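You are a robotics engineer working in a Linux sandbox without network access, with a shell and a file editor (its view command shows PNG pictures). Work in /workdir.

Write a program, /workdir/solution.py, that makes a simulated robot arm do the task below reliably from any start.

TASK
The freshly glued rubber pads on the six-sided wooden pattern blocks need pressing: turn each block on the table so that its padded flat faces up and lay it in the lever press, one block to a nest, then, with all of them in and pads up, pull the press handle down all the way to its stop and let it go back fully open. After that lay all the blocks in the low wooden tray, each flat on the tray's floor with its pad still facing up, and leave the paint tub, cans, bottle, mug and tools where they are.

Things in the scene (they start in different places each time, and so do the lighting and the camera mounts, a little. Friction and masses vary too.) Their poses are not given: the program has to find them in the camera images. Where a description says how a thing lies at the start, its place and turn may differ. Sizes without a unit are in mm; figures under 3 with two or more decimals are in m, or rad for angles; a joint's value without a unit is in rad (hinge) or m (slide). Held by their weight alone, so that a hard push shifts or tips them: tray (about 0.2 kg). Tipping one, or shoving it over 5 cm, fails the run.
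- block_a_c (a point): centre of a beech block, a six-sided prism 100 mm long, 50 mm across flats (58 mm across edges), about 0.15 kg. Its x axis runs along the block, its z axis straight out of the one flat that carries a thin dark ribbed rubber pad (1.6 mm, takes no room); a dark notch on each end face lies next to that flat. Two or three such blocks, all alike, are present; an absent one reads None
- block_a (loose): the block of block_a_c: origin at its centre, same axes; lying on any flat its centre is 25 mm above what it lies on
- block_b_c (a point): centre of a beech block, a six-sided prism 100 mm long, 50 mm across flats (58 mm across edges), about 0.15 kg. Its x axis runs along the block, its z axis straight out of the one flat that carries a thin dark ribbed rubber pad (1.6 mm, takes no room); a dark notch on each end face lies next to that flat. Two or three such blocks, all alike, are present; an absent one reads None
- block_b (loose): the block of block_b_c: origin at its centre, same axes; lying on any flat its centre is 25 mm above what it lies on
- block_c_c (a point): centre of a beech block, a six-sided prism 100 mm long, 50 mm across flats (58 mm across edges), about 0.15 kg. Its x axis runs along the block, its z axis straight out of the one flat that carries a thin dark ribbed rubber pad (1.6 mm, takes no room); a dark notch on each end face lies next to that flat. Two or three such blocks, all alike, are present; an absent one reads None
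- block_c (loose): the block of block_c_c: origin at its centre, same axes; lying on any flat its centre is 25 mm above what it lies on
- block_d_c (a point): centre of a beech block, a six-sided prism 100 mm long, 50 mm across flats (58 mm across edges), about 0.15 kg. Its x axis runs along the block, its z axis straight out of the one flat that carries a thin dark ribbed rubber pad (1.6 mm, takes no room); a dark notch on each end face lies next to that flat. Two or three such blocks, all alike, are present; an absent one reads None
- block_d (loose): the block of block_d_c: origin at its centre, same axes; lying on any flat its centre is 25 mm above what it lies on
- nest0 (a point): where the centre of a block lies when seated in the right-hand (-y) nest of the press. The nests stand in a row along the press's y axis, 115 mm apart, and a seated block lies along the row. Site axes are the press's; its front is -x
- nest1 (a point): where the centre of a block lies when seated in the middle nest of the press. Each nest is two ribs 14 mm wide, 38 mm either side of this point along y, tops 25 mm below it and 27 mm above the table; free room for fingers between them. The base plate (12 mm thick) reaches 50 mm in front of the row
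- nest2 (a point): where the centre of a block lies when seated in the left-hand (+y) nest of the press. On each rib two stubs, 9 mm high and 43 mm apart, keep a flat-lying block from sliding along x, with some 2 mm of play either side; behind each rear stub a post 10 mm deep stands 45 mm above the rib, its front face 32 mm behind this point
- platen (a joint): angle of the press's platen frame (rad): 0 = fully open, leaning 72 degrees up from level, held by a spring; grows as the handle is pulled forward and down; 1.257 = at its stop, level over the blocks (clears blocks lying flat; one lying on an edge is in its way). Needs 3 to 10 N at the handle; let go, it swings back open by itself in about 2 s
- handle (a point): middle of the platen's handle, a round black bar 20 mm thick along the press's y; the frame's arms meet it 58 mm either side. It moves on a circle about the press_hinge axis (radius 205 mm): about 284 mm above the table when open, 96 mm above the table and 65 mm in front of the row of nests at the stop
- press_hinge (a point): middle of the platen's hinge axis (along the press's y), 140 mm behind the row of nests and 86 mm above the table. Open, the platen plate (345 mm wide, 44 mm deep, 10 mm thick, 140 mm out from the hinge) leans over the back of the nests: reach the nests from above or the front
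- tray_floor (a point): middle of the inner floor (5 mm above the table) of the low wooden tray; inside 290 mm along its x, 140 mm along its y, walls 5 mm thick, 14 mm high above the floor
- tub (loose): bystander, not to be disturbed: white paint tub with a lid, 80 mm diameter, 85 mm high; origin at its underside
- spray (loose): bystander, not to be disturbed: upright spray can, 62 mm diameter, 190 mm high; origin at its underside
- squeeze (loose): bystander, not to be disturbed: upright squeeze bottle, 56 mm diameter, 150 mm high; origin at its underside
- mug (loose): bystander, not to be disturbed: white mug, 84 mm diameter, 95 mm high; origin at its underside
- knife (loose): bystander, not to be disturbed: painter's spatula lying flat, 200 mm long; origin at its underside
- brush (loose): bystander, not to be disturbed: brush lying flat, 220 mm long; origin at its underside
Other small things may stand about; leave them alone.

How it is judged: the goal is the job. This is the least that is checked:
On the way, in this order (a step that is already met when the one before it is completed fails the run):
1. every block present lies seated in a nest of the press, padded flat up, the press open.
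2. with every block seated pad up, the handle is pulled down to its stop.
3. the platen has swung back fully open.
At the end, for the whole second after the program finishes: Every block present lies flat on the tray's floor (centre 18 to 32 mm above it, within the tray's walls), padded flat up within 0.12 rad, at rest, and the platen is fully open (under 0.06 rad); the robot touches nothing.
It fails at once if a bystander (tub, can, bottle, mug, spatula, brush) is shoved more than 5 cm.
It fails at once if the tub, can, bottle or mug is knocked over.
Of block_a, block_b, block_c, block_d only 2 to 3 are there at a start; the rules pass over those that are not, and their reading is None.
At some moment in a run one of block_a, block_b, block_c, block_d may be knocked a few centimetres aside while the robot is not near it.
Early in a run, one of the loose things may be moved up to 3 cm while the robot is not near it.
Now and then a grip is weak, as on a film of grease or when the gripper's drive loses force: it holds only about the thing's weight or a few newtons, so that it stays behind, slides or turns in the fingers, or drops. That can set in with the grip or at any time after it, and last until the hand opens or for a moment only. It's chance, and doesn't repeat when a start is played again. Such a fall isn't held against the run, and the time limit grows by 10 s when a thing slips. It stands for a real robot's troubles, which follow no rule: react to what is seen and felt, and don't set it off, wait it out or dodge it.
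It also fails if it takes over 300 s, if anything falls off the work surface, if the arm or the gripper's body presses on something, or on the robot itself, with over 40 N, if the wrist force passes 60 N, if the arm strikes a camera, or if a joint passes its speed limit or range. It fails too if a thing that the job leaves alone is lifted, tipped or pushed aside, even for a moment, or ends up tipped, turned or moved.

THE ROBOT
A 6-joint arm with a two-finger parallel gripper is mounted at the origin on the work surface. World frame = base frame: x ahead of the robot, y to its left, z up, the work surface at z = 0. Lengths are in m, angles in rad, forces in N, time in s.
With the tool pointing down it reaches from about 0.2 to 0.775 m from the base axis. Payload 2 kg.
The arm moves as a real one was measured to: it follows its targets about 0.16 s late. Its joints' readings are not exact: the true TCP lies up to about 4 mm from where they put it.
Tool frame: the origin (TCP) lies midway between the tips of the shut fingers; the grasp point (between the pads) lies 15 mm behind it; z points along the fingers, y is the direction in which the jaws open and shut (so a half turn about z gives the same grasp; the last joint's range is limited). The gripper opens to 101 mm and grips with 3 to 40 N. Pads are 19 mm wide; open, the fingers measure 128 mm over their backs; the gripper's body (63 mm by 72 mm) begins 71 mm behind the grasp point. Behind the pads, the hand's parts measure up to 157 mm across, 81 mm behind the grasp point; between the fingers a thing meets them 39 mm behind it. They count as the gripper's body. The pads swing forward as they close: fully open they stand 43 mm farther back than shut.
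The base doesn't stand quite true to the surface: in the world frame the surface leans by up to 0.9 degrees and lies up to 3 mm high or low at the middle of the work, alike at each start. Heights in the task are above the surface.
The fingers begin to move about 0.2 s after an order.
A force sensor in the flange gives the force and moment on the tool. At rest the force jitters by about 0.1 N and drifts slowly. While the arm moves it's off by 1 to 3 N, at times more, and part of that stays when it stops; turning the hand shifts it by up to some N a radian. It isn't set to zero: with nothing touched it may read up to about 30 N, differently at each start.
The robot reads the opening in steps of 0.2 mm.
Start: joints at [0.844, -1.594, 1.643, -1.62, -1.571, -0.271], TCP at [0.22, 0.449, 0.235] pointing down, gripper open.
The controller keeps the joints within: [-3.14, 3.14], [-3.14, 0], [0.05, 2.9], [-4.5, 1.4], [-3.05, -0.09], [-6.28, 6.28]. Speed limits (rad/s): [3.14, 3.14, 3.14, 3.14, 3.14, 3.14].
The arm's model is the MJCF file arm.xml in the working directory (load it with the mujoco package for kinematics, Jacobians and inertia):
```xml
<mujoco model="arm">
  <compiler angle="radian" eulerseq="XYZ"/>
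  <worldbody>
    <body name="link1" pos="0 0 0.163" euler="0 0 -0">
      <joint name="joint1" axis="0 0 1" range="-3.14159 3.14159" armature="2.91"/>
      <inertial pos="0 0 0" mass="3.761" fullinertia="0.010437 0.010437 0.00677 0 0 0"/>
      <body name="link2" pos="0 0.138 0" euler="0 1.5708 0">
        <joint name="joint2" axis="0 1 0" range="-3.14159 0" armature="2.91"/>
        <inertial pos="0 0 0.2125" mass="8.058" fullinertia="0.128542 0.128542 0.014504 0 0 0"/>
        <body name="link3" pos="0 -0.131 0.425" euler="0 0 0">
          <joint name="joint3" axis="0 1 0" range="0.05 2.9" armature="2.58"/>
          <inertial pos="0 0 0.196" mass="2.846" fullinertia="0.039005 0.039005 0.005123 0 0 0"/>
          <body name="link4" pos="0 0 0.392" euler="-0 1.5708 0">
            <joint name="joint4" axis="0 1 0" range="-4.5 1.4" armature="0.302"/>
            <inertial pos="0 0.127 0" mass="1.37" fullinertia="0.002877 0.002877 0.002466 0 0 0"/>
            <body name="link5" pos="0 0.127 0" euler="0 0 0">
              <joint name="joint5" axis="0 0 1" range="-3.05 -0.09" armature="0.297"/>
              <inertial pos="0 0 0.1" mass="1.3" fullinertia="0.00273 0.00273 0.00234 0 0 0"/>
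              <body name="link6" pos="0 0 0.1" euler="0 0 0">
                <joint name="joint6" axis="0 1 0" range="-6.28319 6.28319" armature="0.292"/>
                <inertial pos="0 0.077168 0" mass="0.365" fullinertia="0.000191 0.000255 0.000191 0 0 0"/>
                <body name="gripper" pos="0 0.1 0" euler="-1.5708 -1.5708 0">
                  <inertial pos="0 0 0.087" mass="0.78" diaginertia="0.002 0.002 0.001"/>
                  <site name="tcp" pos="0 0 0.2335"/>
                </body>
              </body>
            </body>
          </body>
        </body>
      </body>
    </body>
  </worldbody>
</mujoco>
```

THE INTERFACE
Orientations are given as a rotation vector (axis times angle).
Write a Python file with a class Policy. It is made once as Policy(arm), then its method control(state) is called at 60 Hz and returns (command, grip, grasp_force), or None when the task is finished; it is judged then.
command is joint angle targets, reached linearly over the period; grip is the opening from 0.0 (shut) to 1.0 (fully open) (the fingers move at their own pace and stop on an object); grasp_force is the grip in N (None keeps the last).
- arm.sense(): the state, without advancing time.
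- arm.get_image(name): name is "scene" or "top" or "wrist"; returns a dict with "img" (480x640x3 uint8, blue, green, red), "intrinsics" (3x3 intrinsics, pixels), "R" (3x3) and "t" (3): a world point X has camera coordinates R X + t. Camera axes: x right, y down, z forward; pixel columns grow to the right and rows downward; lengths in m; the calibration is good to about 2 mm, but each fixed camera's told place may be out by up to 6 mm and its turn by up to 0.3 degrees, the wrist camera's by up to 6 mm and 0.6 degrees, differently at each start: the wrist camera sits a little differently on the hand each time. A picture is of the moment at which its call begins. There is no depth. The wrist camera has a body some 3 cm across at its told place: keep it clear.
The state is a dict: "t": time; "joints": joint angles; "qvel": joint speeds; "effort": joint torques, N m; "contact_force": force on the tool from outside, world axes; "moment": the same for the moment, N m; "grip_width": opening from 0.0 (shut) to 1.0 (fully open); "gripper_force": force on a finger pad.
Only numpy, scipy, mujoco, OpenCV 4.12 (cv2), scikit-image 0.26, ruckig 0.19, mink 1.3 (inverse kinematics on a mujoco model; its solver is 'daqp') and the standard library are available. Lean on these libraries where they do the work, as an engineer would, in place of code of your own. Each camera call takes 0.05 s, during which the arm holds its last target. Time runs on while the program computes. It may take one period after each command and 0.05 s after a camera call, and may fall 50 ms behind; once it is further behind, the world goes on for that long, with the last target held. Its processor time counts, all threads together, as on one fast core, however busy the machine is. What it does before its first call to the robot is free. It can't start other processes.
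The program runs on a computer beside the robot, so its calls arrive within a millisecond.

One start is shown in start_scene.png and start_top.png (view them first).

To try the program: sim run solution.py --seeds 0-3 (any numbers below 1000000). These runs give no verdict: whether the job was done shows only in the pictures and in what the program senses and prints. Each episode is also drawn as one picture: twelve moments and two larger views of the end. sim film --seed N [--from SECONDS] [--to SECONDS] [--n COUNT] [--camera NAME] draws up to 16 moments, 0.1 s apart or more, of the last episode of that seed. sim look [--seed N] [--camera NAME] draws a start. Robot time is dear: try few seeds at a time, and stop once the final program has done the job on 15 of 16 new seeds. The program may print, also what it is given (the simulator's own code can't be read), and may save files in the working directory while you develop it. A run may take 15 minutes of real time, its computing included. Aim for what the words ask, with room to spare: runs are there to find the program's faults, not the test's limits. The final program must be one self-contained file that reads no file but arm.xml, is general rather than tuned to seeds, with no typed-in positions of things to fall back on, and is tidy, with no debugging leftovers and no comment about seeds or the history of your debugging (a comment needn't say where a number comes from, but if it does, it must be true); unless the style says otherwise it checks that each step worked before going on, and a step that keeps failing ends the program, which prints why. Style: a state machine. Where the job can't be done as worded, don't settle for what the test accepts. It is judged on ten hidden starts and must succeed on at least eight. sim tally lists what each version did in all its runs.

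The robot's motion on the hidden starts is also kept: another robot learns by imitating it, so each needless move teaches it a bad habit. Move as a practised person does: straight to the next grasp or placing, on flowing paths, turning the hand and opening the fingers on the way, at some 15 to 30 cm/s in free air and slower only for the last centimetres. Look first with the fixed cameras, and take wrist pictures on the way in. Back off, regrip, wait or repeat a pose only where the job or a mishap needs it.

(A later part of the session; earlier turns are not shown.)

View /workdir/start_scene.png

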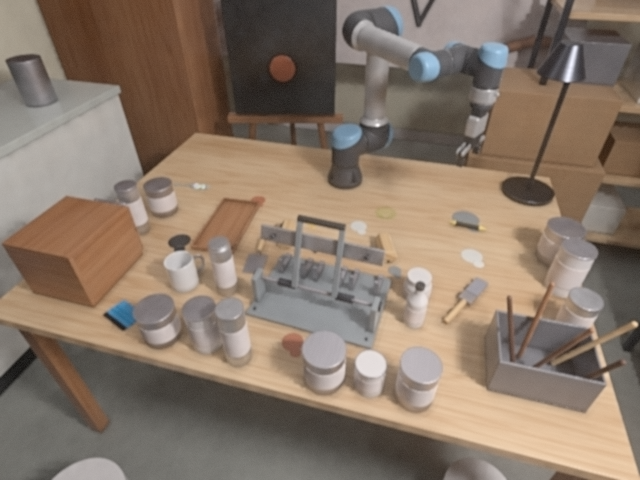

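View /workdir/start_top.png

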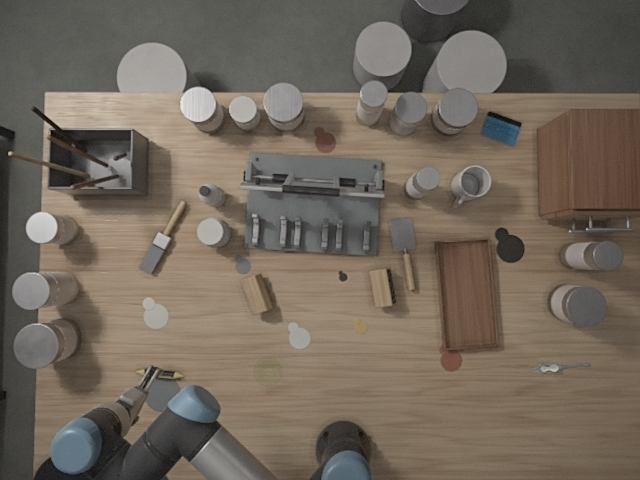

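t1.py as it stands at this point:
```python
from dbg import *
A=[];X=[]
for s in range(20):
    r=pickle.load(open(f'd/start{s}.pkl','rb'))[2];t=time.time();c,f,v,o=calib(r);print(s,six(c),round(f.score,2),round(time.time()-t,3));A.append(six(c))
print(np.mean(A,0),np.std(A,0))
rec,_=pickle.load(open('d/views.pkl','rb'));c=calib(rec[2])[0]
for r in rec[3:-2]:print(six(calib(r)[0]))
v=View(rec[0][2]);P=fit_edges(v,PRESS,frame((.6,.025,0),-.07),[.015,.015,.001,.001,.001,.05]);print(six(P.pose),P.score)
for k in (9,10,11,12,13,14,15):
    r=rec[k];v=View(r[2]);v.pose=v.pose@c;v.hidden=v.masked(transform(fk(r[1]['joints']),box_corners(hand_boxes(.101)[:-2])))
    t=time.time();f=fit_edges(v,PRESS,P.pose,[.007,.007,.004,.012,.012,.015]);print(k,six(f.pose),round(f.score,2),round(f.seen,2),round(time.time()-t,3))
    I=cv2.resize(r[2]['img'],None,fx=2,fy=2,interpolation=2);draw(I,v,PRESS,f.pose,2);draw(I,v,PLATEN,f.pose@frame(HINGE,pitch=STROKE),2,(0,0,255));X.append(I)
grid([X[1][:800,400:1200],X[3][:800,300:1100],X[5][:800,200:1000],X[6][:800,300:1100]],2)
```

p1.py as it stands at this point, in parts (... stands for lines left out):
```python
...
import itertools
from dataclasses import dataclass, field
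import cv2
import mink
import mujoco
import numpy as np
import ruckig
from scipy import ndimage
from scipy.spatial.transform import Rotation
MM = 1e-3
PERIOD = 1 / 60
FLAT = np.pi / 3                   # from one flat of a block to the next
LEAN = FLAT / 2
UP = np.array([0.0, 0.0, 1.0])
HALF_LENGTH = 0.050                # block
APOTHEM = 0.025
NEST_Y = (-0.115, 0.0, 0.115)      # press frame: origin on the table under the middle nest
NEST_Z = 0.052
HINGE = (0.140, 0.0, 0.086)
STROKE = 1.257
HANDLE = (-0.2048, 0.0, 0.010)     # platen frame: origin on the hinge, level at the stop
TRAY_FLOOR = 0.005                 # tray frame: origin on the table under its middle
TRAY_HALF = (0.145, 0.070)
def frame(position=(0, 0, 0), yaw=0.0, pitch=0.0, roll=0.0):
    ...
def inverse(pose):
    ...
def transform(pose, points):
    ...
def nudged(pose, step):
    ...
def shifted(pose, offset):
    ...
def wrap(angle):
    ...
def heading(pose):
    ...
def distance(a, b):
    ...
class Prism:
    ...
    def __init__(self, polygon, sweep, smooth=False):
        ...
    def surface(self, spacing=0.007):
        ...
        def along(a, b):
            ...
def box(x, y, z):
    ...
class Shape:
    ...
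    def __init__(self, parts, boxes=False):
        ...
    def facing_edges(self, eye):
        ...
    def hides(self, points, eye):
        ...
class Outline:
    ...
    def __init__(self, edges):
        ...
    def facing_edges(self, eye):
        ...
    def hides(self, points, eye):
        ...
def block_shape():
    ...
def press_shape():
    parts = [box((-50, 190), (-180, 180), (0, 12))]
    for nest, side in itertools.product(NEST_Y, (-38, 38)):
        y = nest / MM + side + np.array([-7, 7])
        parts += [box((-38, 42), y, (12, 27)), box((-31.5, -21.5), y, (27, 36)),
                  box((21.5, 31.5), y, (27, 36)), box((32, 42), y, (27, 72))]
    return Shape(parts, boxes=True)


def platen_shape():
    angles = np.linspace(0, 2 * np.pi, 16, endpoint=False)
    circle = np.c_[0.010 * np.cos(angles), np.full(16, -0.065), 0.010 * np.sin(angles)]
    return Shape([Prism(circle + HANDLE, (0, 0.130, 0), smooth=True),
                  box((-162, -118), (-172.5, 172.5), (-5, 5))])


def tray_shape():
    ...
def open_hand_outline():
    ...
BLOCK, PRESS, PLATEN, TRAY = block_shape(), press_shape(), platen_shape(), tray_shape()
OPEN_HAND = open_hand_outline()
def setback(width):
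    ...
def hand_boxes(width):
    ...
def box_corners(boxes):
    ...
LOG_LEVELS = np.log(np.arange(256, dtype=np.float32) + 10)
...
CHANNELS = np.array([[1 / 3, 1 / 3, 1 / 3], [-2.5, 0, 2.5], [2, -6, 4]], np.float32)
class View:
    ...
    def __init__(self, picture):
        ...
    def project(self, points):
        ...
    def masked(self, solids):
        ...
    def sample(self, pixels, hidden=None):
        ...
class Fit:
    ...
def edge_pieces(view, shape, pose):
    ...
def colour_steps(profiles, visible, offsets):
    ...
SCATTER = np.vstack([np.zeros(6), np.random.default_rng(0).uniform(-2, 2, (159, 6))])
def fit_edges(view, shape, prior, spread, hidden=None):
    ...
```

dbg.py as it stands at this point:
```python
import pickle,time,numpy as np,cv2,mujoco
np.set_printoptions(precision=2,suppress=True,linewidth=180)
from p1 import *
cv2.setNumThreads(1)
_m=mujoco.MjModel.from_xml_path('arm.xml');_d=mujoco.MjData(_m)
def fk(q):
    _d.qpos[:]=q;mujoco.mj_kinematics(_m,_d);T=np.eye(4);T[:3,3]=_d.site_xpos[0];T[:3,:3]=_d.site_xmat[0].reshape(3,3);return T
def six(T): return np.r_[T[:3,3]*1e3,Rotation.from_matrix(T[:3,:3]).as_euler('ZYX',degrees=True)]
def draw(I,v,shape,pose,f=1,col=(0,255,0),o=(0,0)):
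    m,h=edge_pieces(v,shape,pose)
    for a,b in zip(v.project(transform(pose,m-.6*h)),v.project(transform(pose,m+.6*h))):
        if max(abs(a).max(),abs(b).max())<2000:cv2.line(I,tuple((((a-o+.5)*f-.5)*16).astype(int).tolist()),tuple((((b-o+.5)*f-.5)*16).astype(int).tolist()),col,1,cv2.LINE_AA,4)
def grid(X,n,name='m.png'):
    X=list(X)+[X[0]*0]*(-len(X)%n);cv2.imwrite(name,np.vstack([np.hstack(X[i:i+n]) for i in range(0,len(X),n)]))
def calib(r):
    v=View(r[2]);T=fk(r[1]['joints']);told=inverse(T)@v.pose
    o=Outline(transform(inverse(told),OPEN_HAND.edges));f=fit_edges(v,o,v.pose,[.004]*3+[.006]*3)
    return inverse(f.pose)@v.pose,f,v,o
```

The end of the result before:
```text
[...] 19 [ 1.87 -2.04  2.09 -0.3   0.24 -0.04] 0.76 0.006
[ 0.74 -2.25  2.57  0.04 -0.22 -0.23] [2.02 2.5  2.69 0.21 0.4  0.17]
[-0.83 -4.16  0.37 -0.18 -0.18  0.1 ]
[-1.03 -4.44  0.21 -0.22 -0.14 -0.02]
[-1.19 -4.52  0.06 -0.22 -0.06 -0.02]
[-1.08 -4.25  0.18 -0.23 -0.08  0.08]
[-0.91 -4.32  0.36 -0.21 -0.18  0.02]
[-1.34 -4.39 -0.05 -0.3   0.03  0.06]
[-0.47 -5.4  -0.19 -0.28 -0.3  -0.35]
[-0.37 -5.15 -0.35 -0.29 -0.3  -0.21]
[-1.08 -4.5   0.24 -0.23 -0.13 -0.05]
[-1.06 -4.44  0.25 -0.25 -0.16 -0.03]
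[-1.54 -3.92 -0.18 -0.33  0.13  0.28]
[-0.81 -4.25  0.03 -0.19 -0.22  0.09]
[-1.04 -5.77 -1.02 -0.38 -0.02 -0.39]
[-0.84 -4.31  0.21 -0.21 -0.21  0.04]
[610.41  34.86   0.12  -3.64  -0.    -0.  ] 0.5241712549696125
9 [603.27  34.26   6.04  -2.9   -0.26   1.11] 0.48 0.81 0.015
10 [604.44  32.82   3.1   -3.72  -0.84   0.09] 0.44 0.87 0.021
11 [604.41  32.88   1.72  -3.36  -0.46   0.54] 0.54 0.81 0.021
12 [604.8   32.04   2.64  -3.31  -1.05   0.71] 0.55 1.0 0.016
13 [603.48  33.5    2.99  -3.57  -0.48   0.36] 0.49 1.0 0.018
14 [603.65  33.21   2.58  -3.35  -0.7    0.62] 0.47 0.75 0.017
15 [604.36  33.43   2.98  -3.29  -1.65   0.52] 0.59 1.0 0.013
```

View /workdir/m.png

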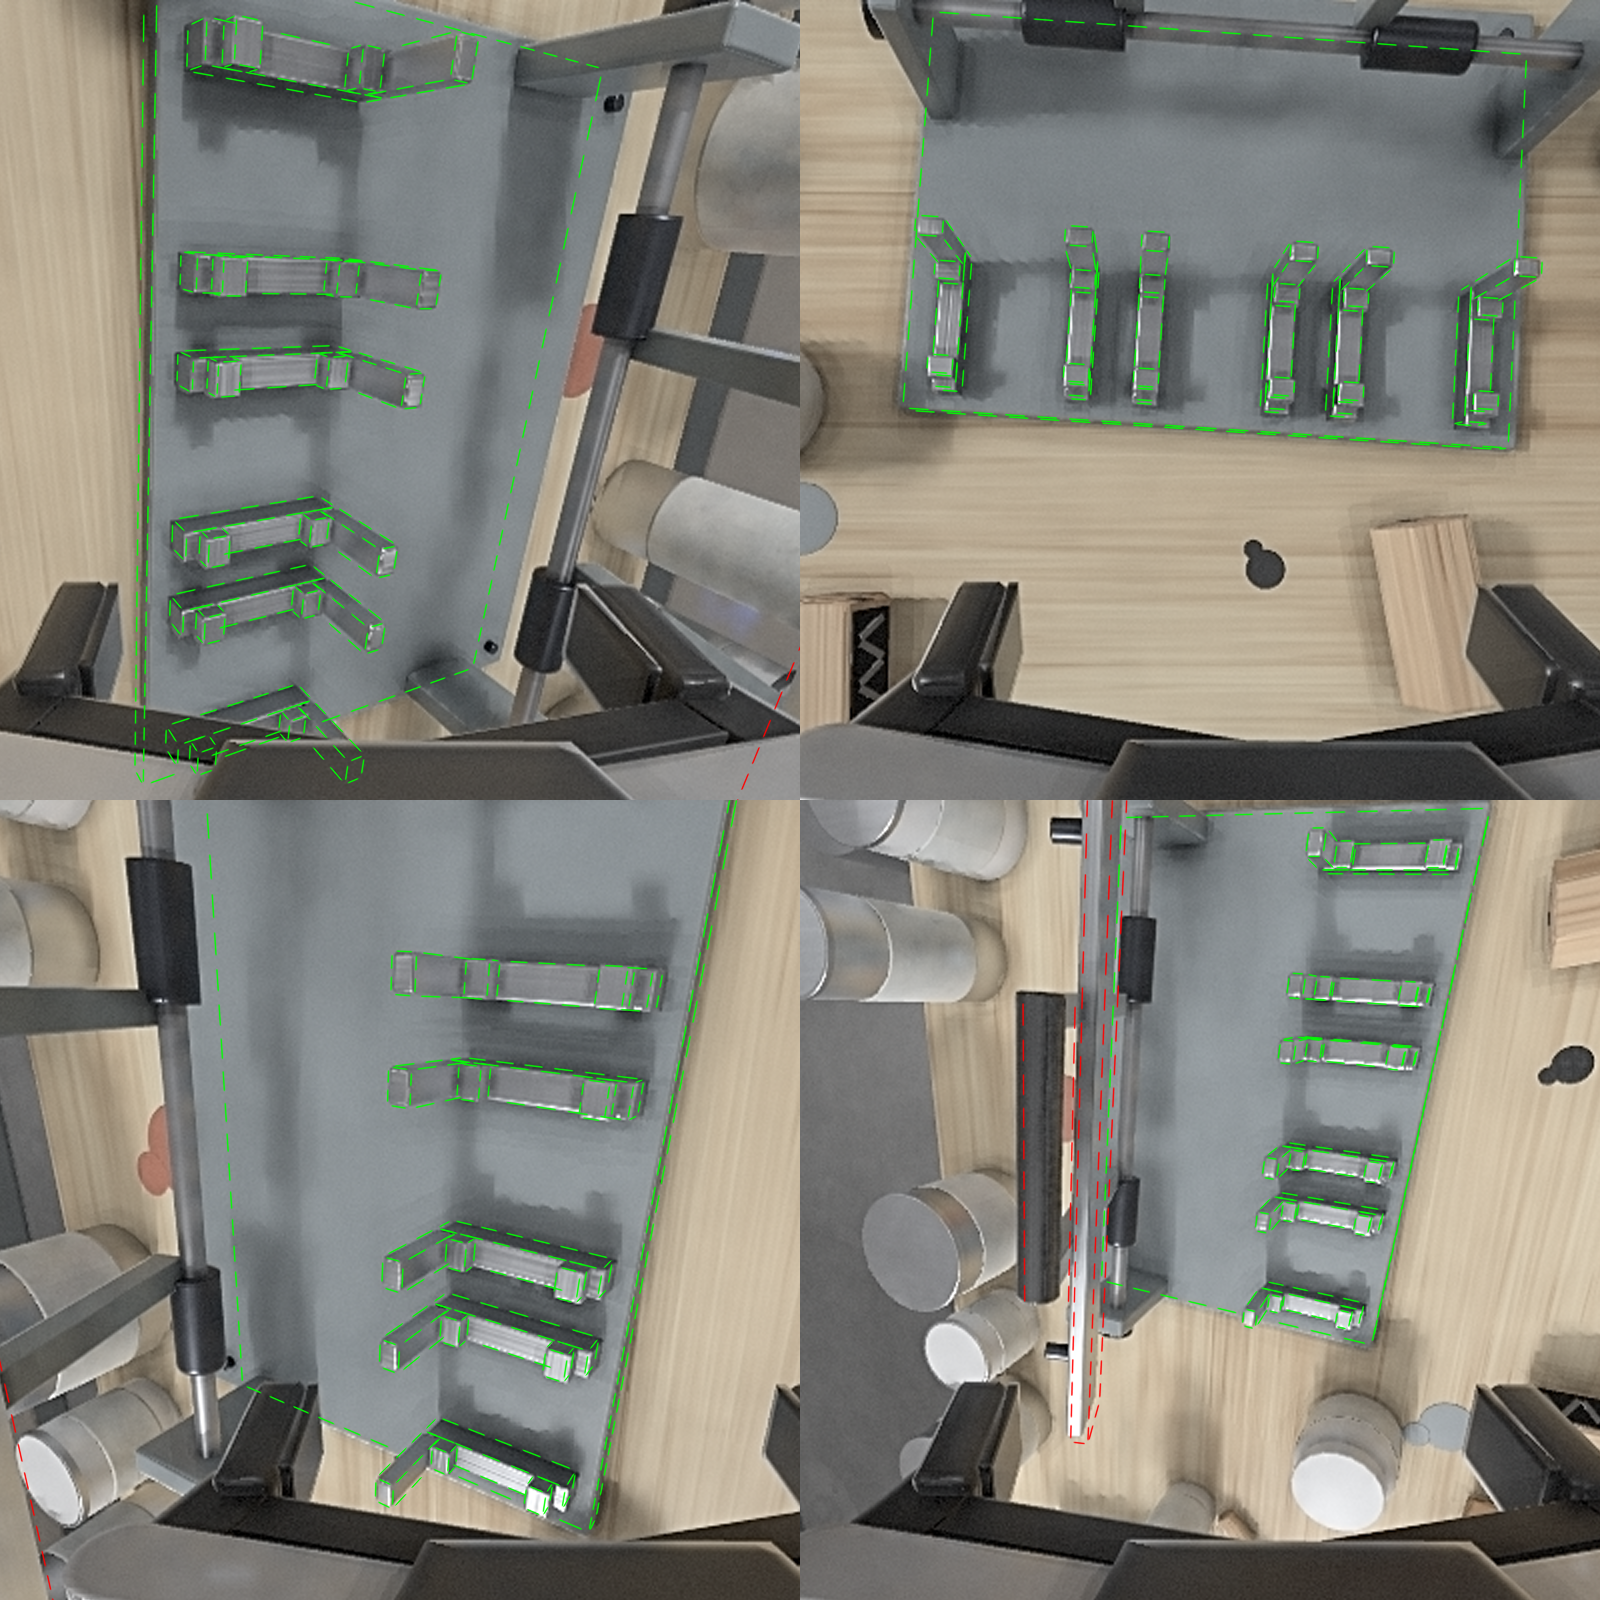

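```bash
cd /workdir; sed -i 's/box((-50, 190), (-180, 180), (0, 12))/box((-50, 210), (-182.5, 182.5), (0, 12))/; s/np.full(16, -0.065)/np.full(16, -0.068)/; s/(0, 0.130, 0)/(0, 0.136, 0)/' p1.py
cat > p2.py <<'E'


def pad_evidence(view, pose, hidden=None):
    """For each flat of a block, how much the picture speaks for its being the padded one."""
    eye = (inverse(pose) @ view.pose)[:3, 3]
    end = np.sign(eye[0]) * (HALF_LENGTH + 0.0004)
    pad = [(x, y, APOTHEM) for x in np.linspace(-0.04, 0.04, 9) for y in (-0.007, 0, 0.007)]
    notch = [(end, y, z) for y in (-0.003, 0, 0.003) for z in (0.013, 0.016, 0.019)]

    def levels(points):
        colour, visible = view.sample(view.project(
            np.array([transform(pose @ turn, points) for turn in TURNS])), hidden)
        return np.sort(colour[..., 0], axis=1), visible.mean(1) > 0.8

    evidence = np.zeros(6)
    normals = TURNS[:, :3, 2]
    flats, seen = levels(pad)
    seen &= (normals @ eye - APOTHEM) / np.linalg.norm(eye) > 0.2
    if seen.sum() >= 2:
        flats = flats[seen, len(pad) // 3]
        evidence[seen] = np.clip(5 * (flats.max() - flats - 0.55), -1.5, 1.5)
    notches, seen = levels(notch)
    if seen.all() and (abs(eye[0]) - HALF_LENGTH) / np.linalg.norm(eye) > 0.1:
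        notches = notches[:, :4].mean(1)
        evidence += np.clip(3 * (np.median(notches) - notches - 0.1), 0, 1.5)
    return evidence


class Plan:
    """A picture warped to a level plane: rows run along world x, columns along world y."""

    CELL = 0.0025

    def __init__(self, view, height, low=(0.1, -0.7), high=(0.95, 0.7)):
        self.low = np.array(low)
        x, y = np.meshgrid(*(np.arange(a, b, self.CELL) for a, b in zip(low, high)), indexing="ij")
        self.points = np.dstack([x, y, np.full_like(x, height)])
        self.colour, self.visible = view.sample(view.project(self.points))

    def place(self, row, column):
        return self.low + self.CELL * np.array([row, column])

    def over_table(self):
        """Colours less that of the table's wood."""
        table = np.median(self.colour[::4, ::4].reshape(-1, 3), axis=0)
        return cv2.GaussianBlur(self.colour, (0, 0), 1.0) - table

    def rectangle(self, mask, size):
        """Pose of the blob that is most like a rectangle of this size, its x axis ahead."""
        disc = cv2.getStructuringElement(cv2.MORPH_ELLIPSE, (35, 35))
        mask = cv2.morphologyEx(mask.astype(np.uint8), cv2.MORPH_CLOSE, np.ones((3, 3)))
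        mask = cv2.morphologyEx(mask, cv2.MORPH_OPEN, disc)
        best, least = None, 0.08
        for contour in cv2.findContours(mask, cv2.RETR_EXTERNAL, cv2.CHAIN_APPROX_SIMPLE)[0]:
            (column, row), sides, angle = cv2.minAreaRect(contour)
            for lengths, yaw in ((sides, 90 - angle), (sides[::-1], -angle)):
                error = np.abs(np.multiply(lengths, self.CELL) - size).sum()
                if error < least:
                    yaw = np.radians((yaw + 90) % 180 - 90)
                    best, least = frame((*self.place(row, column), 0), yaw), error
        return best


def block_guesses(plan, count):
    """Poses at which a plan shows the four sides of a lying block, best first."""
    rows, columns = plan.visible.shape
    colour = cv2.GaussianBlur(plan.colour, (0, 0), 0.7)
    wood = ((colour[..., 1] > 0.5) & plan.visible).astype(np.float32)
    layers = np.dstack([colour, wood])
    size = (int(np.hypot(rows, columns)),) * 2
    best, best_yaw = np.zeros((rows, columns), np.float32), np.zeros((rows, columns))

    def steps(turned, dx, dy, window):
        slope = cv2.blur(cv2.Sobel(turned, -1, dx, dy, ksize=1, scale=0.5), window)
        power = cv2.transform(slope * slope, np.float32([[1, 1, 1, 0]]))
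        return power / (power + 0.04 ** 2)

    for yaw in range(0, 180, 6):
        turn = cv2.getRotationMatrix2D((columns / 2, rows / 2), -yaw, 1)
        turn[:, 2] += (size[0] - columns) / 2, (size[1] - rows) / 2
        turned = cv2.warpAffine(layers, turn, size, borderMode=cv2.BORDER_REPLICATE)
        sides = cv2.blur(cv2.dilate(steps(turned, 1, 0, (1, 11)), np.ones((1, 3))), (1, 29))
        ends = cv2.blur(cv2.dilate(steps(turned, 0, 1, (5, 1)), np.ones((5, 1))), (17, 1))
        score = (np.roll(sides, 11, 1) * np.roll(sides, -11, 1) * np.roll(ends, 20, 0)
                 * np.roll(ends, -20, 0) * (cv2.blur(turned[..., 3], (21, 37)) > 0.45))
        score = cv2.warpAffine(score, turn, (columns, rows), flags=cv2.INTER_LINEAR | cv2.WARP_INVERSE_MAP)
        best_yaw[score > best] = yaw
        best = np.maximum(best, score)
    peaks = np.argwhere((best == cv2.dilate(best, np.ones((9, 9)))) & (best > 0.02))
    peaks = sorted(map(tuple, peaks), key=lambda peak: -best[peak])[:count]
    return [frame(plan.points[peak], np.radians(best_yaw[peak])) for peak in peaks]


def wooden_share(view, pose):
    """Share of a block's flats in view that has the colour of beech or of the pad."""
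    eye = (inverse(pose) @ view.pose)[:3, 3]
    flat = [(x, y, APOTHEM) for x in np.linspace(-0.042, 0.042, 9) for y in (-0.008, 0, 0.008)]
    points = [transform(pose @ turn, flat) for turn in TURNS
              if turn[:3, 2] @ eye > 0.35 * np.linalg.norm(eye)]
    colour = view.sample(view.project(np.array(points)))[0].reshape(-1, 3)
    beech = (colour[:, 1] > 0.5) & (colour[:, 2] < 0.45)
    dark = colour[:, 0] < np.percentile(colour[:, 0], 85) - 0.4
    return (beech | dark).mean() * (beech.mean() > 0.3)
E
sed -i 's/^OPEN_HAND = .*/&\nTURNS = np.array([frame(roll=k * FLAT) for k in range(6)])/' p1.py
sed -i 's/^from p1 import \*/exec("".join(open(f).read() for f in sorted(__import__("glob").glob("p[0-9].py"))))/' dbg.py
cat > t2.py <<'E'
from dbg import *
X=[]
for s in range(20):
    R=pickle.load(open(f'd/start{s}.pkl','rb'));t=time.time();v=View(R[0][2]);I=R[0][2]['img'].copy()
    p=Plan(v,.012);o=p.over_table();P=p.rectangle(o[...,1]<-.3,(.26,.37));T=p.rectangle(o[...,2]>.17,(.3,.15))
    fp=fit_edges(v,PRESS,P,[.006,.006,.001,.001,.001,.03]);ft=fit_edges(v,TRAY,T,[.006,.006,.001,.001,.001,.03])
    draw(I,v,PRESS,fp.pose);draw(I,v,TRAY,ft.pose)
    print(s,'press',six(fp.pose)[[0,1,3]],(six(fp.pose)-six(P))[[0,1,3]],round(fp.score,2),'tray',six(ft.pose)[[0,1,3]],(six(ft.pose)-six(T))[[0,1,3]],round(ft.score,2))
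    G=block_guesses(Plan(v,.025,(.2,-.55),(.75,.55)),40)
    F=sorted([fit_edges(v,BLOCK,g,[.004,.004,.001,.001,.001,.05]) for g in G if wooden_share(v,g)>.7],key=lambda f:-f.score);K=[]
    c,_,w,_=calib(R[2]);w.pose=w.pose@c;w.hidden=w.masked(transform(fk(R[2][1]['joints']),box_corners(hand_boxes(.101)[:-2])))
    for f in F:
        if all(distance(f.pose,k.pose)>.05 for k in K):K.append(f)
    for f in K[:5]:
        if f.score<.3:continue
        g=fit_edges(w,BLOCK,f.pose,[.006,.006,.004,.01,.01,.03])
        print('    ',six(f.pose)[[0,1,3]],round(f.score,2),round(wooden_share(v,f.pose),2),pad_evidence(v,f.pose),*(['W',(six(g.pose)-six(f.pose))[:4],round(g.score,2),pad_evidence(w,g.pose)] if g.seen>.7 else []));draw(I,v,BLOCK,f.pose,col=(0,255,0) if f.score>.45 else (0,0,255))
    X.append(I[140:410,100:560])
print(time.time()-t)
grid(X,4)
E
OMP_NUM_THREADS=1 python3 t2.py
```

View /workdir/m.png

```text
0 press [683.65  -0.7   -1.87] [ 2.51  1.77 -0.87] 0.26 tray [ 444.25 -341.6    -1.65] [ 4.07 -4.84  0.14] 0.58
     [418.64  72.35   4.44] 0.61 1.0 [-1.5 -1.5  0.   0.   0.   1.5]
     [511.27 444.88   7.57] 0.55 1.0 [-1.5 -1.5  0.   0.   0.  -1.5]
     [ 467.99 -237.43   -2.36] 0.52 1.0 [-1.5 -1.5  0.   0.   0.  -1.5]
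     [255.88 288.62  59.18] 0.4 0.98 [ 1.5  1.5  0.   0.   0.  -1.5] W [7.03 3.73 2.   0.01] 0.19 [ 1.23  0.    0.    0.    0.   -1.5 ]
     [ 558.8  -434.51   21.27] 0.31 0.91 [-1.16  0.    0.    0.    0.   -1.5 ]
1 press [660.71  72.04   3.76] [ 2.19 -0.45  0.18] 0.31 tray [ 484.89 -349.34   -0.6 ] [-0.11  6.91 -0.6 ] 0.51
     [376.4  256.07 168.65] 0.53 1.0 [-1.5 -1.5  0.   0.   0.   1.5] W [ 6.34 -9.59  6.91 -0.15] 0.63 [-1.5 -1.5  0.   0.   0.   0. ]
     [385.76 418.32   4.42] 0.5 1.0 [-1.5 -1.5  0.   0.   0.  -1.5] W [ 11.3  -11.21   1.29  -2.17] 0.48 [-1.5   0.    0.    0.    1.49 -1.5 ]
     [ 682.71 -312.7    23.62] 0.47 0.78 [-1.5 -1.5  0.   0.   0.  -1.5]
     [602.35 472.25 158.69] 0.44 0.96 [-0.38 -1.5   0.    0.    0.   -1.5 ]
     [319.97 251.46 164.67] 0.39 1.0 [ 0.25 -1.5   0.    1.5   0.   -1.45] W [ 9.23  3.37 -0.77 -0.33] 0.22 [0.   0.   0.   0.   0.   0.04]
2 press [699.82  28.55  -3.31] [4.09 2.89 0.59] 0.24 tray [ 483.   -376.7    -5.02] [1.4  0.84 0.42] 0.6
     [456.36 -91.38  11.18] 0.6 1.0 [-1.5  -0.63  0.    0.    0.   -1.5 ]
     [433.16 359.71 173.98] 0.6 1.0 [-1.5  -1.5   0.    0.    0.   -0.76] W [-3.51 -1.99  5.21  0.66] 0.59 [-1.5  -1.5   1.5   0.31  0.03  0.  ]
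     [411.   245.02   2.79] 0.51 1.0 [-1.5  1.5  0.   0.   0.  -1.5] W [-1.12 -1.56  3.   -1.41] 0.57 [-1.5  0.   0.   0.   0.  -1.5]
     [ 500.68 -267.89   -0.91] 0.49 1.0 [-1.5 -1.5  0.   0.   0.  -1.5]
     [ 574.46 -464.45   13.38] 0.46 0.69 [-0.16  0.    0.    0.    0.   -1.5 ]
3 press [690.05  25.32   3.36] [1.84 1.96 1.24] 0.26 tray [ 793.76 -618.28    0.51] [6.26 5.47 0.51] 0.33
     [375.91 404.48 168.45] 0.62 1.0 [-1.5  -1.5   0.27  0.33  0.   -0.35] W [ 3.88  1.49  2.81 -0.36] 0.57 [-1.5  -1.5   1.5   0.03  0.    0.  ]
     [425.01 200.83 177.55] 0.61 0.96 [-1.5   0.4   0.    0.    0.   -0.49] W [ 3.46  0.6  -1.1   0.96] 0.6 [-1.5  1.5  0.   0.   0.   0. ]
     [ 478.81 -265.74  162.61] 0.4 1.0 [-1.5  -1.33  0.    0.    0.   -1.5 ]
     [619.1  497.84 135.98] 0.33 0.94 [-1.5  -1.5   0.    0.17  0.07 -1.45]
     [597.14 442.38  90.39] 0.31 0.81 [-1.5  -0.56  0.56  0.    0.   -1.5 ]
4 press [692.61 -26.06  -4.95] [ 7.57  2.2  -0.47] 0.24 tray [ 785.52 -610.9     0.17] [5.52 7.85 0.17] 0.3
     [398.37 126.46  11.19] 0.63 1.0 [-1.5  1.5  0.   0.   0.  -1.5]
     [445.23 225.3    0.16] 0.57 1.0 [-1.5  -0.18  0.    0.    0.   -1.5 ] W [ 4.42 -2.12  2.51  0.76] 0.67 [-1.5   0.    0.    0.25  1.5  -1.5 ]
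     [501.39 463.58   2.75] 0.5 1.0 [-1.5  -0.97  0.    0.    0.   -1.41]
     [639.48 493.21 151.49] 0.37 1.0 [-1.5  0.   0.   0.   0.  -1.5]
     [ 529.91 -437.31  103.77] 0.36 0.98 [-1.5  -1.2   0.31  0.    0.   -1.5 ]
5 press [686.31  34.61  -2.04] [-8.36  2.62  0.23] 0.28 tray [ 461.16 -321.52   -6.12] [-0.73  0.22  0.22] 0.54
     [407.08 410.36 161.48] 0.63 1.0 [-1.5   0.97  0.    0.    0.79  0.83] W [ 3.28 -3.99 -2.13  1.93] 0.64 [-1.5   3.    0.    0.17  0.   -1.24]
     [406.29 105.79 174.13] 0.56 1.0 [-1.5  -1.5   0.    0.    0.    0.23]
     [ 557.92 -426.45    9.69] 0.46 0.94 [ 0.04  0.    0.    0.    0.   -1.5 ]
     [596.47 407.77 133.98] 0.44 1.0 [-1.5  -1.5   0.    0.    0.    0.69]
     [361.49 -78.6    5.77] 0.35 1.0 [-1.5  -0.07  0.    0.    0.   -1.5 ]
6 press [681.74  45.05  -1.19] [-0.34 -4.95 -0.11] 0.25 tray [ 434.9  -342.58   -0.11] [2.79 0.95 0.97] 0.54
     [399.23 241.71  20.32] 0.69 1.0 [-1.5  -1.5   0.    0.    0.   -0.05] W [ 6.34  1.12 -2.81 -1.94] 0.59 [-1.5  0.   0.   0.   0.   1.5]
     [419.52 120.5   15.42] 0.55 1.0 [-1.5  -1.33  0.    0.    0.   -1.5 ]
     [501.82 422.37 168.16] 0.52 1.0 [-1.5  -1.5   0.    0.    0.   -0.45]
     [ 658.23 -165.6    10.44] 0.38 0.93 [-1.5 -1.5  0.   0.   0.  -1.5]
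     [659.27 261.03 176.09] 0.36 0.87 [-1.5 -1.5  0.   0.   0.  -1.5]
7 press [694.28  77.88  -4.01] [ 5.85 -3.56 -1.78] 0.25 tray [ 468.42 -305.45    3.95] [ 3.78 -0.28  0.59] 0.57
     [431.15  -2.13   6.74] 0.65 0.99 [-1.5 -1.5  0.   0.   0.   1.5]
     [ 564.45 -396.67   10.22] 0.37 1.0 [-1.5  -0.3   0.    0.    0.   -1.19]
     [439.43 123.3   95.79] 0.37 1.0 [-1.3 -1.5  0.   0.   0.  -1.5] W [ 6.32  4.11 -0.36 -0.21] 0.25 [0. 0. 0. 0. 0. 0.]
     [453.79 196.82  18.18] 0.36 1.0 [-1.5   0.71  0.    0.    0.   -1.5 ] W [ 3.8   3.99 -2.96  2.28] 0.57 [-1.5  0.   0.   0.   1.5 -1.5]
     [ 513.66 -205.91    6.97] 0.35 1.0 [-0.83  0.88  0.    0.    0.   -1.5 ]
8 press [676.48  77.78  -0.14] [-1.02 -2.22 -0.14] 0.28 tray [ 790.83 -615.86   -0.26] [ 4.58  0.39 -0.26] 0.29
     [ 436.06 -140.15   23.54] 0.67 0.96 [-1.5  -0.95  0.    0.    0.    1.43]
     [509.13 409.98  16.39] 0.56 1.0 [-1.5  1.5  0.   0.   0.  -1.5]
     [ 516.12 -217.41   -1.04] 0.47 1.0 [-1.36 -1.5   0.    0.    0.   -1.5 ]
     [710.83 315.7  117.4 ] 0.36 0.81 [-1.5 -1.5  0.   0.   0.  -1.5]
     [617.42 481.37 145.15] 0.33 1.0 [-1.5  -1.5   0.    0.    0.   -1.45]
9 press [699.83 -18.25   1.41] [2.49 4.98 0.88] 0.27 tray [ 456.51 -333.58   -0.09] [-2.24  2.67 -0.09] 0.53
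     [477.16 401.35   8.74] 0.77 1.0 [-1.5  -0.33  0.    0.    0.    0.69] W [-1.61 -6.08 -3.83 -0.24] 0.56 [-1.5   0.    0.    0.09  0.    3.  ]
     [461.6  -21.62  11.03] 0.59 1.0 [-1.5  -0.57  0.    0.    0.   -1.5 ]
     [ 608.56 -229.66  176.48] 0.42 0.94 [-1.5 -1.5  0.   0.   0.  -1.5]
     [630.35 414.5  101.76] 0.4 1.0 [-0.47 -1.5   0.    0.62  0.   -0.06]
     [276.14 268.47  53.96] 0.38 1.0 [-1.26 -1.5   0.    0.    0.    1.39] W [-6.76 -1.27 -1.37 -0.08] 0.22 [-1.5  0.   0.   0.   0.  -1.5]
10 press [701.6   69.37  -3.41] [ 1.69 -1.84 -1.29] 0.25 tray [ 511.89 -331.69    3.79] [ 2.24 -0.95 -0.88] 0.55
     [401.82 441.73   3.79] 0.52 1.0 [-1.5  -0.39  0.    0.    0.   -1.5 ] W [ 0.66 -2.82  3.85 -2.23] 0.6 [-1.5  0.   0.   1.5  0.  -1.5]
     [450.47 190.06 172.75] 0.47 1.0 [-1.5  -1.5   0.    0.    0.   -0.65] W [-0.55 -0.91  4.57 -0.55] 0.63 [-1.5 -1.5  1.5  0.   0.   0. ]
     [ 445.2  -128.95    3.4 ] 0.44 0.9 [-1.5  -0.48  0.    0.    0.    0.04]
     [ 607.01 -224.95  174.47] 0.41 1.0 [-1.5  -1.33  0.    0.    0.    0.5 ]
     [252.66 286.84  58.99] 0.38 1.0 [ 1.42  0.42  0.    0.    0.   -1.5 ] W [ 5.43  5.18 -1.08 -0.29] 0.16 [ 0.87  0.19  0.    0.    0.   -1.5 ]
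11 press [681.03  25.97  -4.29] [3.56 2.34 0.03] 0.29 tray [ 400.8  -381.82   -3.87] [ 1.37  0.32 -0.16] 0.59
     [412.49 389.12   7.76] 0.59 1.0 [-1.5  -0.69  0.    0.    0.   -1.5 ] W [ 9.18 -0.72  5.2   2.11] 0.58 [-1.5  0.   0.   1.5  0.  -1.5]
     [464.73  56.19 154.15] 0.46 0.99 [-1.5  -0.45  0.    0.    0.   -0.22]
     [ 445.53 -271.02  174.11] 0.46 1.0 [-1.5  -1.14  0.    0.    0.   -1.5 ]
     [664.28 444.82 138.49] 0.4 0.96 [-1.5  -1.5   0.    0.    0.   -0.95]
     [244.74 283.16  66.95] 0.39 1.0 [ 1.5  1.5  0.   0.   0.  -1.5] W [ 8.01 -2.16  3.05  0.44] 0.21 [ 0.53  0.96  0.61  0.    0.   -1.5 ]
12 press [676.67   9.88   0.83] [ 0.16  4.86 -0.06] 0.27 tray [ 473.46 -365.26   -2.68] [-0.28  1.32 -0.77] 0.57
     [432.69 116.41  38.33] 0.74 1.0 [-1.5  1.5  0.   0.   0.  -1.5]
     [387.1  406.63  10.71] 0.62 1.0 [-1.5  -0.57  0.    0.    0.   -1.5 ] W [-1.49 -4.9  -0.14 -1.69] 0.65 [-1.5  0.   0.   1.5  0.  -1.5]
     [ 516.06 -257.9     7.64] 0.47 1.0 [-1.5 -1.5  0.   0.   0.  -1.5]
     [589.39 455.1  139.08] 0.33 1.0 [-1.4  -1.5   0.    0.24  0.   -0.6 ]
     [ 647.39 -373.61  131.52] 0.33 0.78 [ 0.  -1.5  0.   1.5  0.  -1.5]
13 press [718.08  50.01  -0.12] [0.98 4.87 2.02] 0.25 tray [ 387.02 -334.04   -6.36] [ 2.89  0.03 -0.02] 0.55
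     [415.36  32.78  14.96] 0.65 0.99 [-1.5  -1.26  0.    0.    0.    1.  ]
     [389.21 393.53   5.46] 0.48 1.0 [-1.5  -1.12  0.    0.    0.   -1.5 ] W [-2.75 -2.81  1.68 -0.8 ] 0.56 [-1.5  0.   0.   0.   1.5 -1.5]
     [ 592.4  -159.07  174.9 ] 0.36 0.68 [-1.5 -1.5  0.   0.   0.  -1.5]
     [ 511.46 -205.44  174.04] 0.35 1.0 [-1.5 -1.5  0.   0.   0.  -1.5]
     [ 626.99 -300.68   90.56] 0.34 1.0 [-1.5 -1.5  0.   0.   0.  -1.5]
14 press [684.47  26.1    4.18] [-1.3   1.64  0.81] 0.27 tray [ 394.45 -329.7     2.88] [2.08 0.44 0.05] 0.53
     [430.89 -59.53 167.95] 0.63 0.94 [-1.5   0.71  0.    0.    0.   -0.64]
     [333.48 291.02   7.15] 0.46 1.0 [-1.5  -0.46  0.    0.    0.   -1.5 ] W [ 4.27 -1.58  0.26 -0.3 ] 0.53 [-1.5  0.   0.   0.   0.  -1.5]
     [436.49  32.59 163.38] 0.46 0.95 [-1.5  -1.41  0.    0.    0.   -1.5 ]
     [ 457.44 -201.36    0.18] 0.39 1.0 [-1.15 -1.5   0.    0.    0.   -1.5 ]
     [410.89 -13.54   5.3 ] 0.38 0.8 [-1.5  -0.78  0.    0.    0.   -1.5 ]
15 press [668.94  36.79  -4.05] [-8.84  2.63 -0.1 ] 0.27 tray [ 402.2  -320.27   -1.52] [10.87  2.67 -0.09] 0.51
     [ 411.3  -103.25   17.7 ] 0.58 1.0 [-1.5  -0.99  0.    0.    0.   -1.5 ]
     [ 480.23 -223.73  176.82] 0.53 1.0 [-1.5 -1.5  0.   0.   0.  -1.5]
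     [392.57 389.8   12.92] 0.52 1.0 [-1.5  1.5  0.   0.   0.  -1.5] W [ 4.94 -6.34 -1.37  0.84] 0.65 [-1.5   0.37  0.3   0.    0.   -1.5 ]
     [440.05  77.82  18.48] 0.43 1.0 [-1.5  -0.83  0.    0.    0.   -1.5 ]
     [ 608.4  -393.71   83.01] 0.39 0.9 [-1.39 -1.5   0.    0.    0.28 -0.86]
16 press [641.22  42.9   -0.66] [-6.35 -5.    0.64] 0.26 tray [ 789.53 -618.41   -0.67] [ 7.03  4.09 -0.67] 0.28
     [ 424.91 -138.13    9.14] 0.6 1.0 [-1.5  1.5  0.   0.   0.  -1.5]
     [441.56 410.05 170.9 ] 0.5 1.0 [-1.5  -0.46  0.    0.    0.    0.14] W [5.49 3.22 2.05 4.7 ] 0.44 [-1.5   2.05  0.    0.    0.    0.  ]
     [402.67 277.68 173.78] 0.49 1.0 [-1.5  -1.5   0.    0.    0.    0.55] W [4.78 4.62 0.25 0.44] 0.59 [-1.5  -1.5   0.    1.13  0.    0.  ]
     [619.79 283.32  84.49] 0.31 0.91 [-1.32 -1.5   0.    0.    0.   -0.67]
17 press [706.86  16.28  -0.65] [2.2  4.59 0.69] 0.21 tray [ 419.75 -347.56    0.38] [4.75 2.44 0.38] 0.53
     [392.18 268.62  15.69] 0.7 1.0 [-1.5  -0.76  0.    0.    0.   -0.02] W [ 7.11 -3.56  4.09 -0.7 ] 0.55 [-1.5  0.   0.   0.   0.   1.5]
     [424.39 411.31 159.43] 0.57 1.0 [-1.5 -1.5  0.   0.   0.  -0.6] W [ 8.32 -7.73  3.14 -0.91] 0.58 [-1.5  -1.5   1.5   0.11  0.   -0.97]
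     [427.01 107.76   3.78] 0.49 1.0 [-1.5  -0.56  0.    0.    0.   -1.5 ]
     [ 477.28 -198.74   -0.6 ] 0.36 1.0 [-1.39 -1.5   0.    0.    0.   -1.5 ]
     [411.25 353.8   95.47] 0.31 0.78 [-1.08 -0.96  0.    0.53  0.   -1.5 ] W [-0.47 -5.7   4.06  1.06] 0.26 [-1.47  0.    0.    0.    0.45 -1.06]
18 press [669.41  60.11  -6.3 ] [-3.42 -3.76 -2.31] 0.32 tray [ 415.4  -327.49    0.46] [ 6.65 -1.24  0.46] 0.6
     [428.15 436.04  12.59] 0.57 1.0 [-1.5   0.18  0.    0.    0.   -1.02] W [-0.58 -2.86 -1.77  2.34] 0.58 [-1.5   0.    0.01  0.45  0.    3.  ]
     [436.15 248.04 165.92] 0.56 1.0 [-1.5 -1.5  0.   0.   0.   1.5] W [-0.15 -3.84 -0.11 -0.99] 0.59 [-1.5  -1.5   0.    0.18  0.    1.5 ]
     [599.84 414.89 139.32] 0.4 0.93 [-0.03 -1.5   0.    0.    0.   -1.5 ]
     [ 673.06 -148.8    -0.01] 0.4 0.84 [-1.5 -1.5  0.   0.   0.  -1.5]
     [496.98 242.5    4.67] 0.39 0.98 [-1.5  -1.5   0.    0.    0.   -0.68]
19 press [712.49  64.63   0.4 ] [ 4.93 -1.91 -0.39] 0.25 tray [ 505.57 -393.36   -2.96] [-0.17  2.31  0.62] 0.58
     [492.12 -49.68 174.78] 0.7 0.99 [-1.5   1.3   0.    0.    0.   -0.45]
     [384.67 384.63   3.85] 0.57 1.0 [-1.5  1.5  0.   0.   0.  -1.5] W [ 1.16 -3.19  5.14 -1.05] 0.62 [-1.5   1.5   0.    0.14  0.   -1.5 ]
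     [ 500.49 -169.99  168.41] 0.43 1.0 [-1.5  -1.5   0.    0.    0.   -1.29]
     [ 463.63 -115.39   89.43] 0.4 1.0 [-1.5 -1.5  0.   0.   0.  -1.5]
     [598.91 507.91 170.91] 0.38 0.8 [-1.5   0.    0.    0.    0.   -0.17]
0.5236327648162842
```

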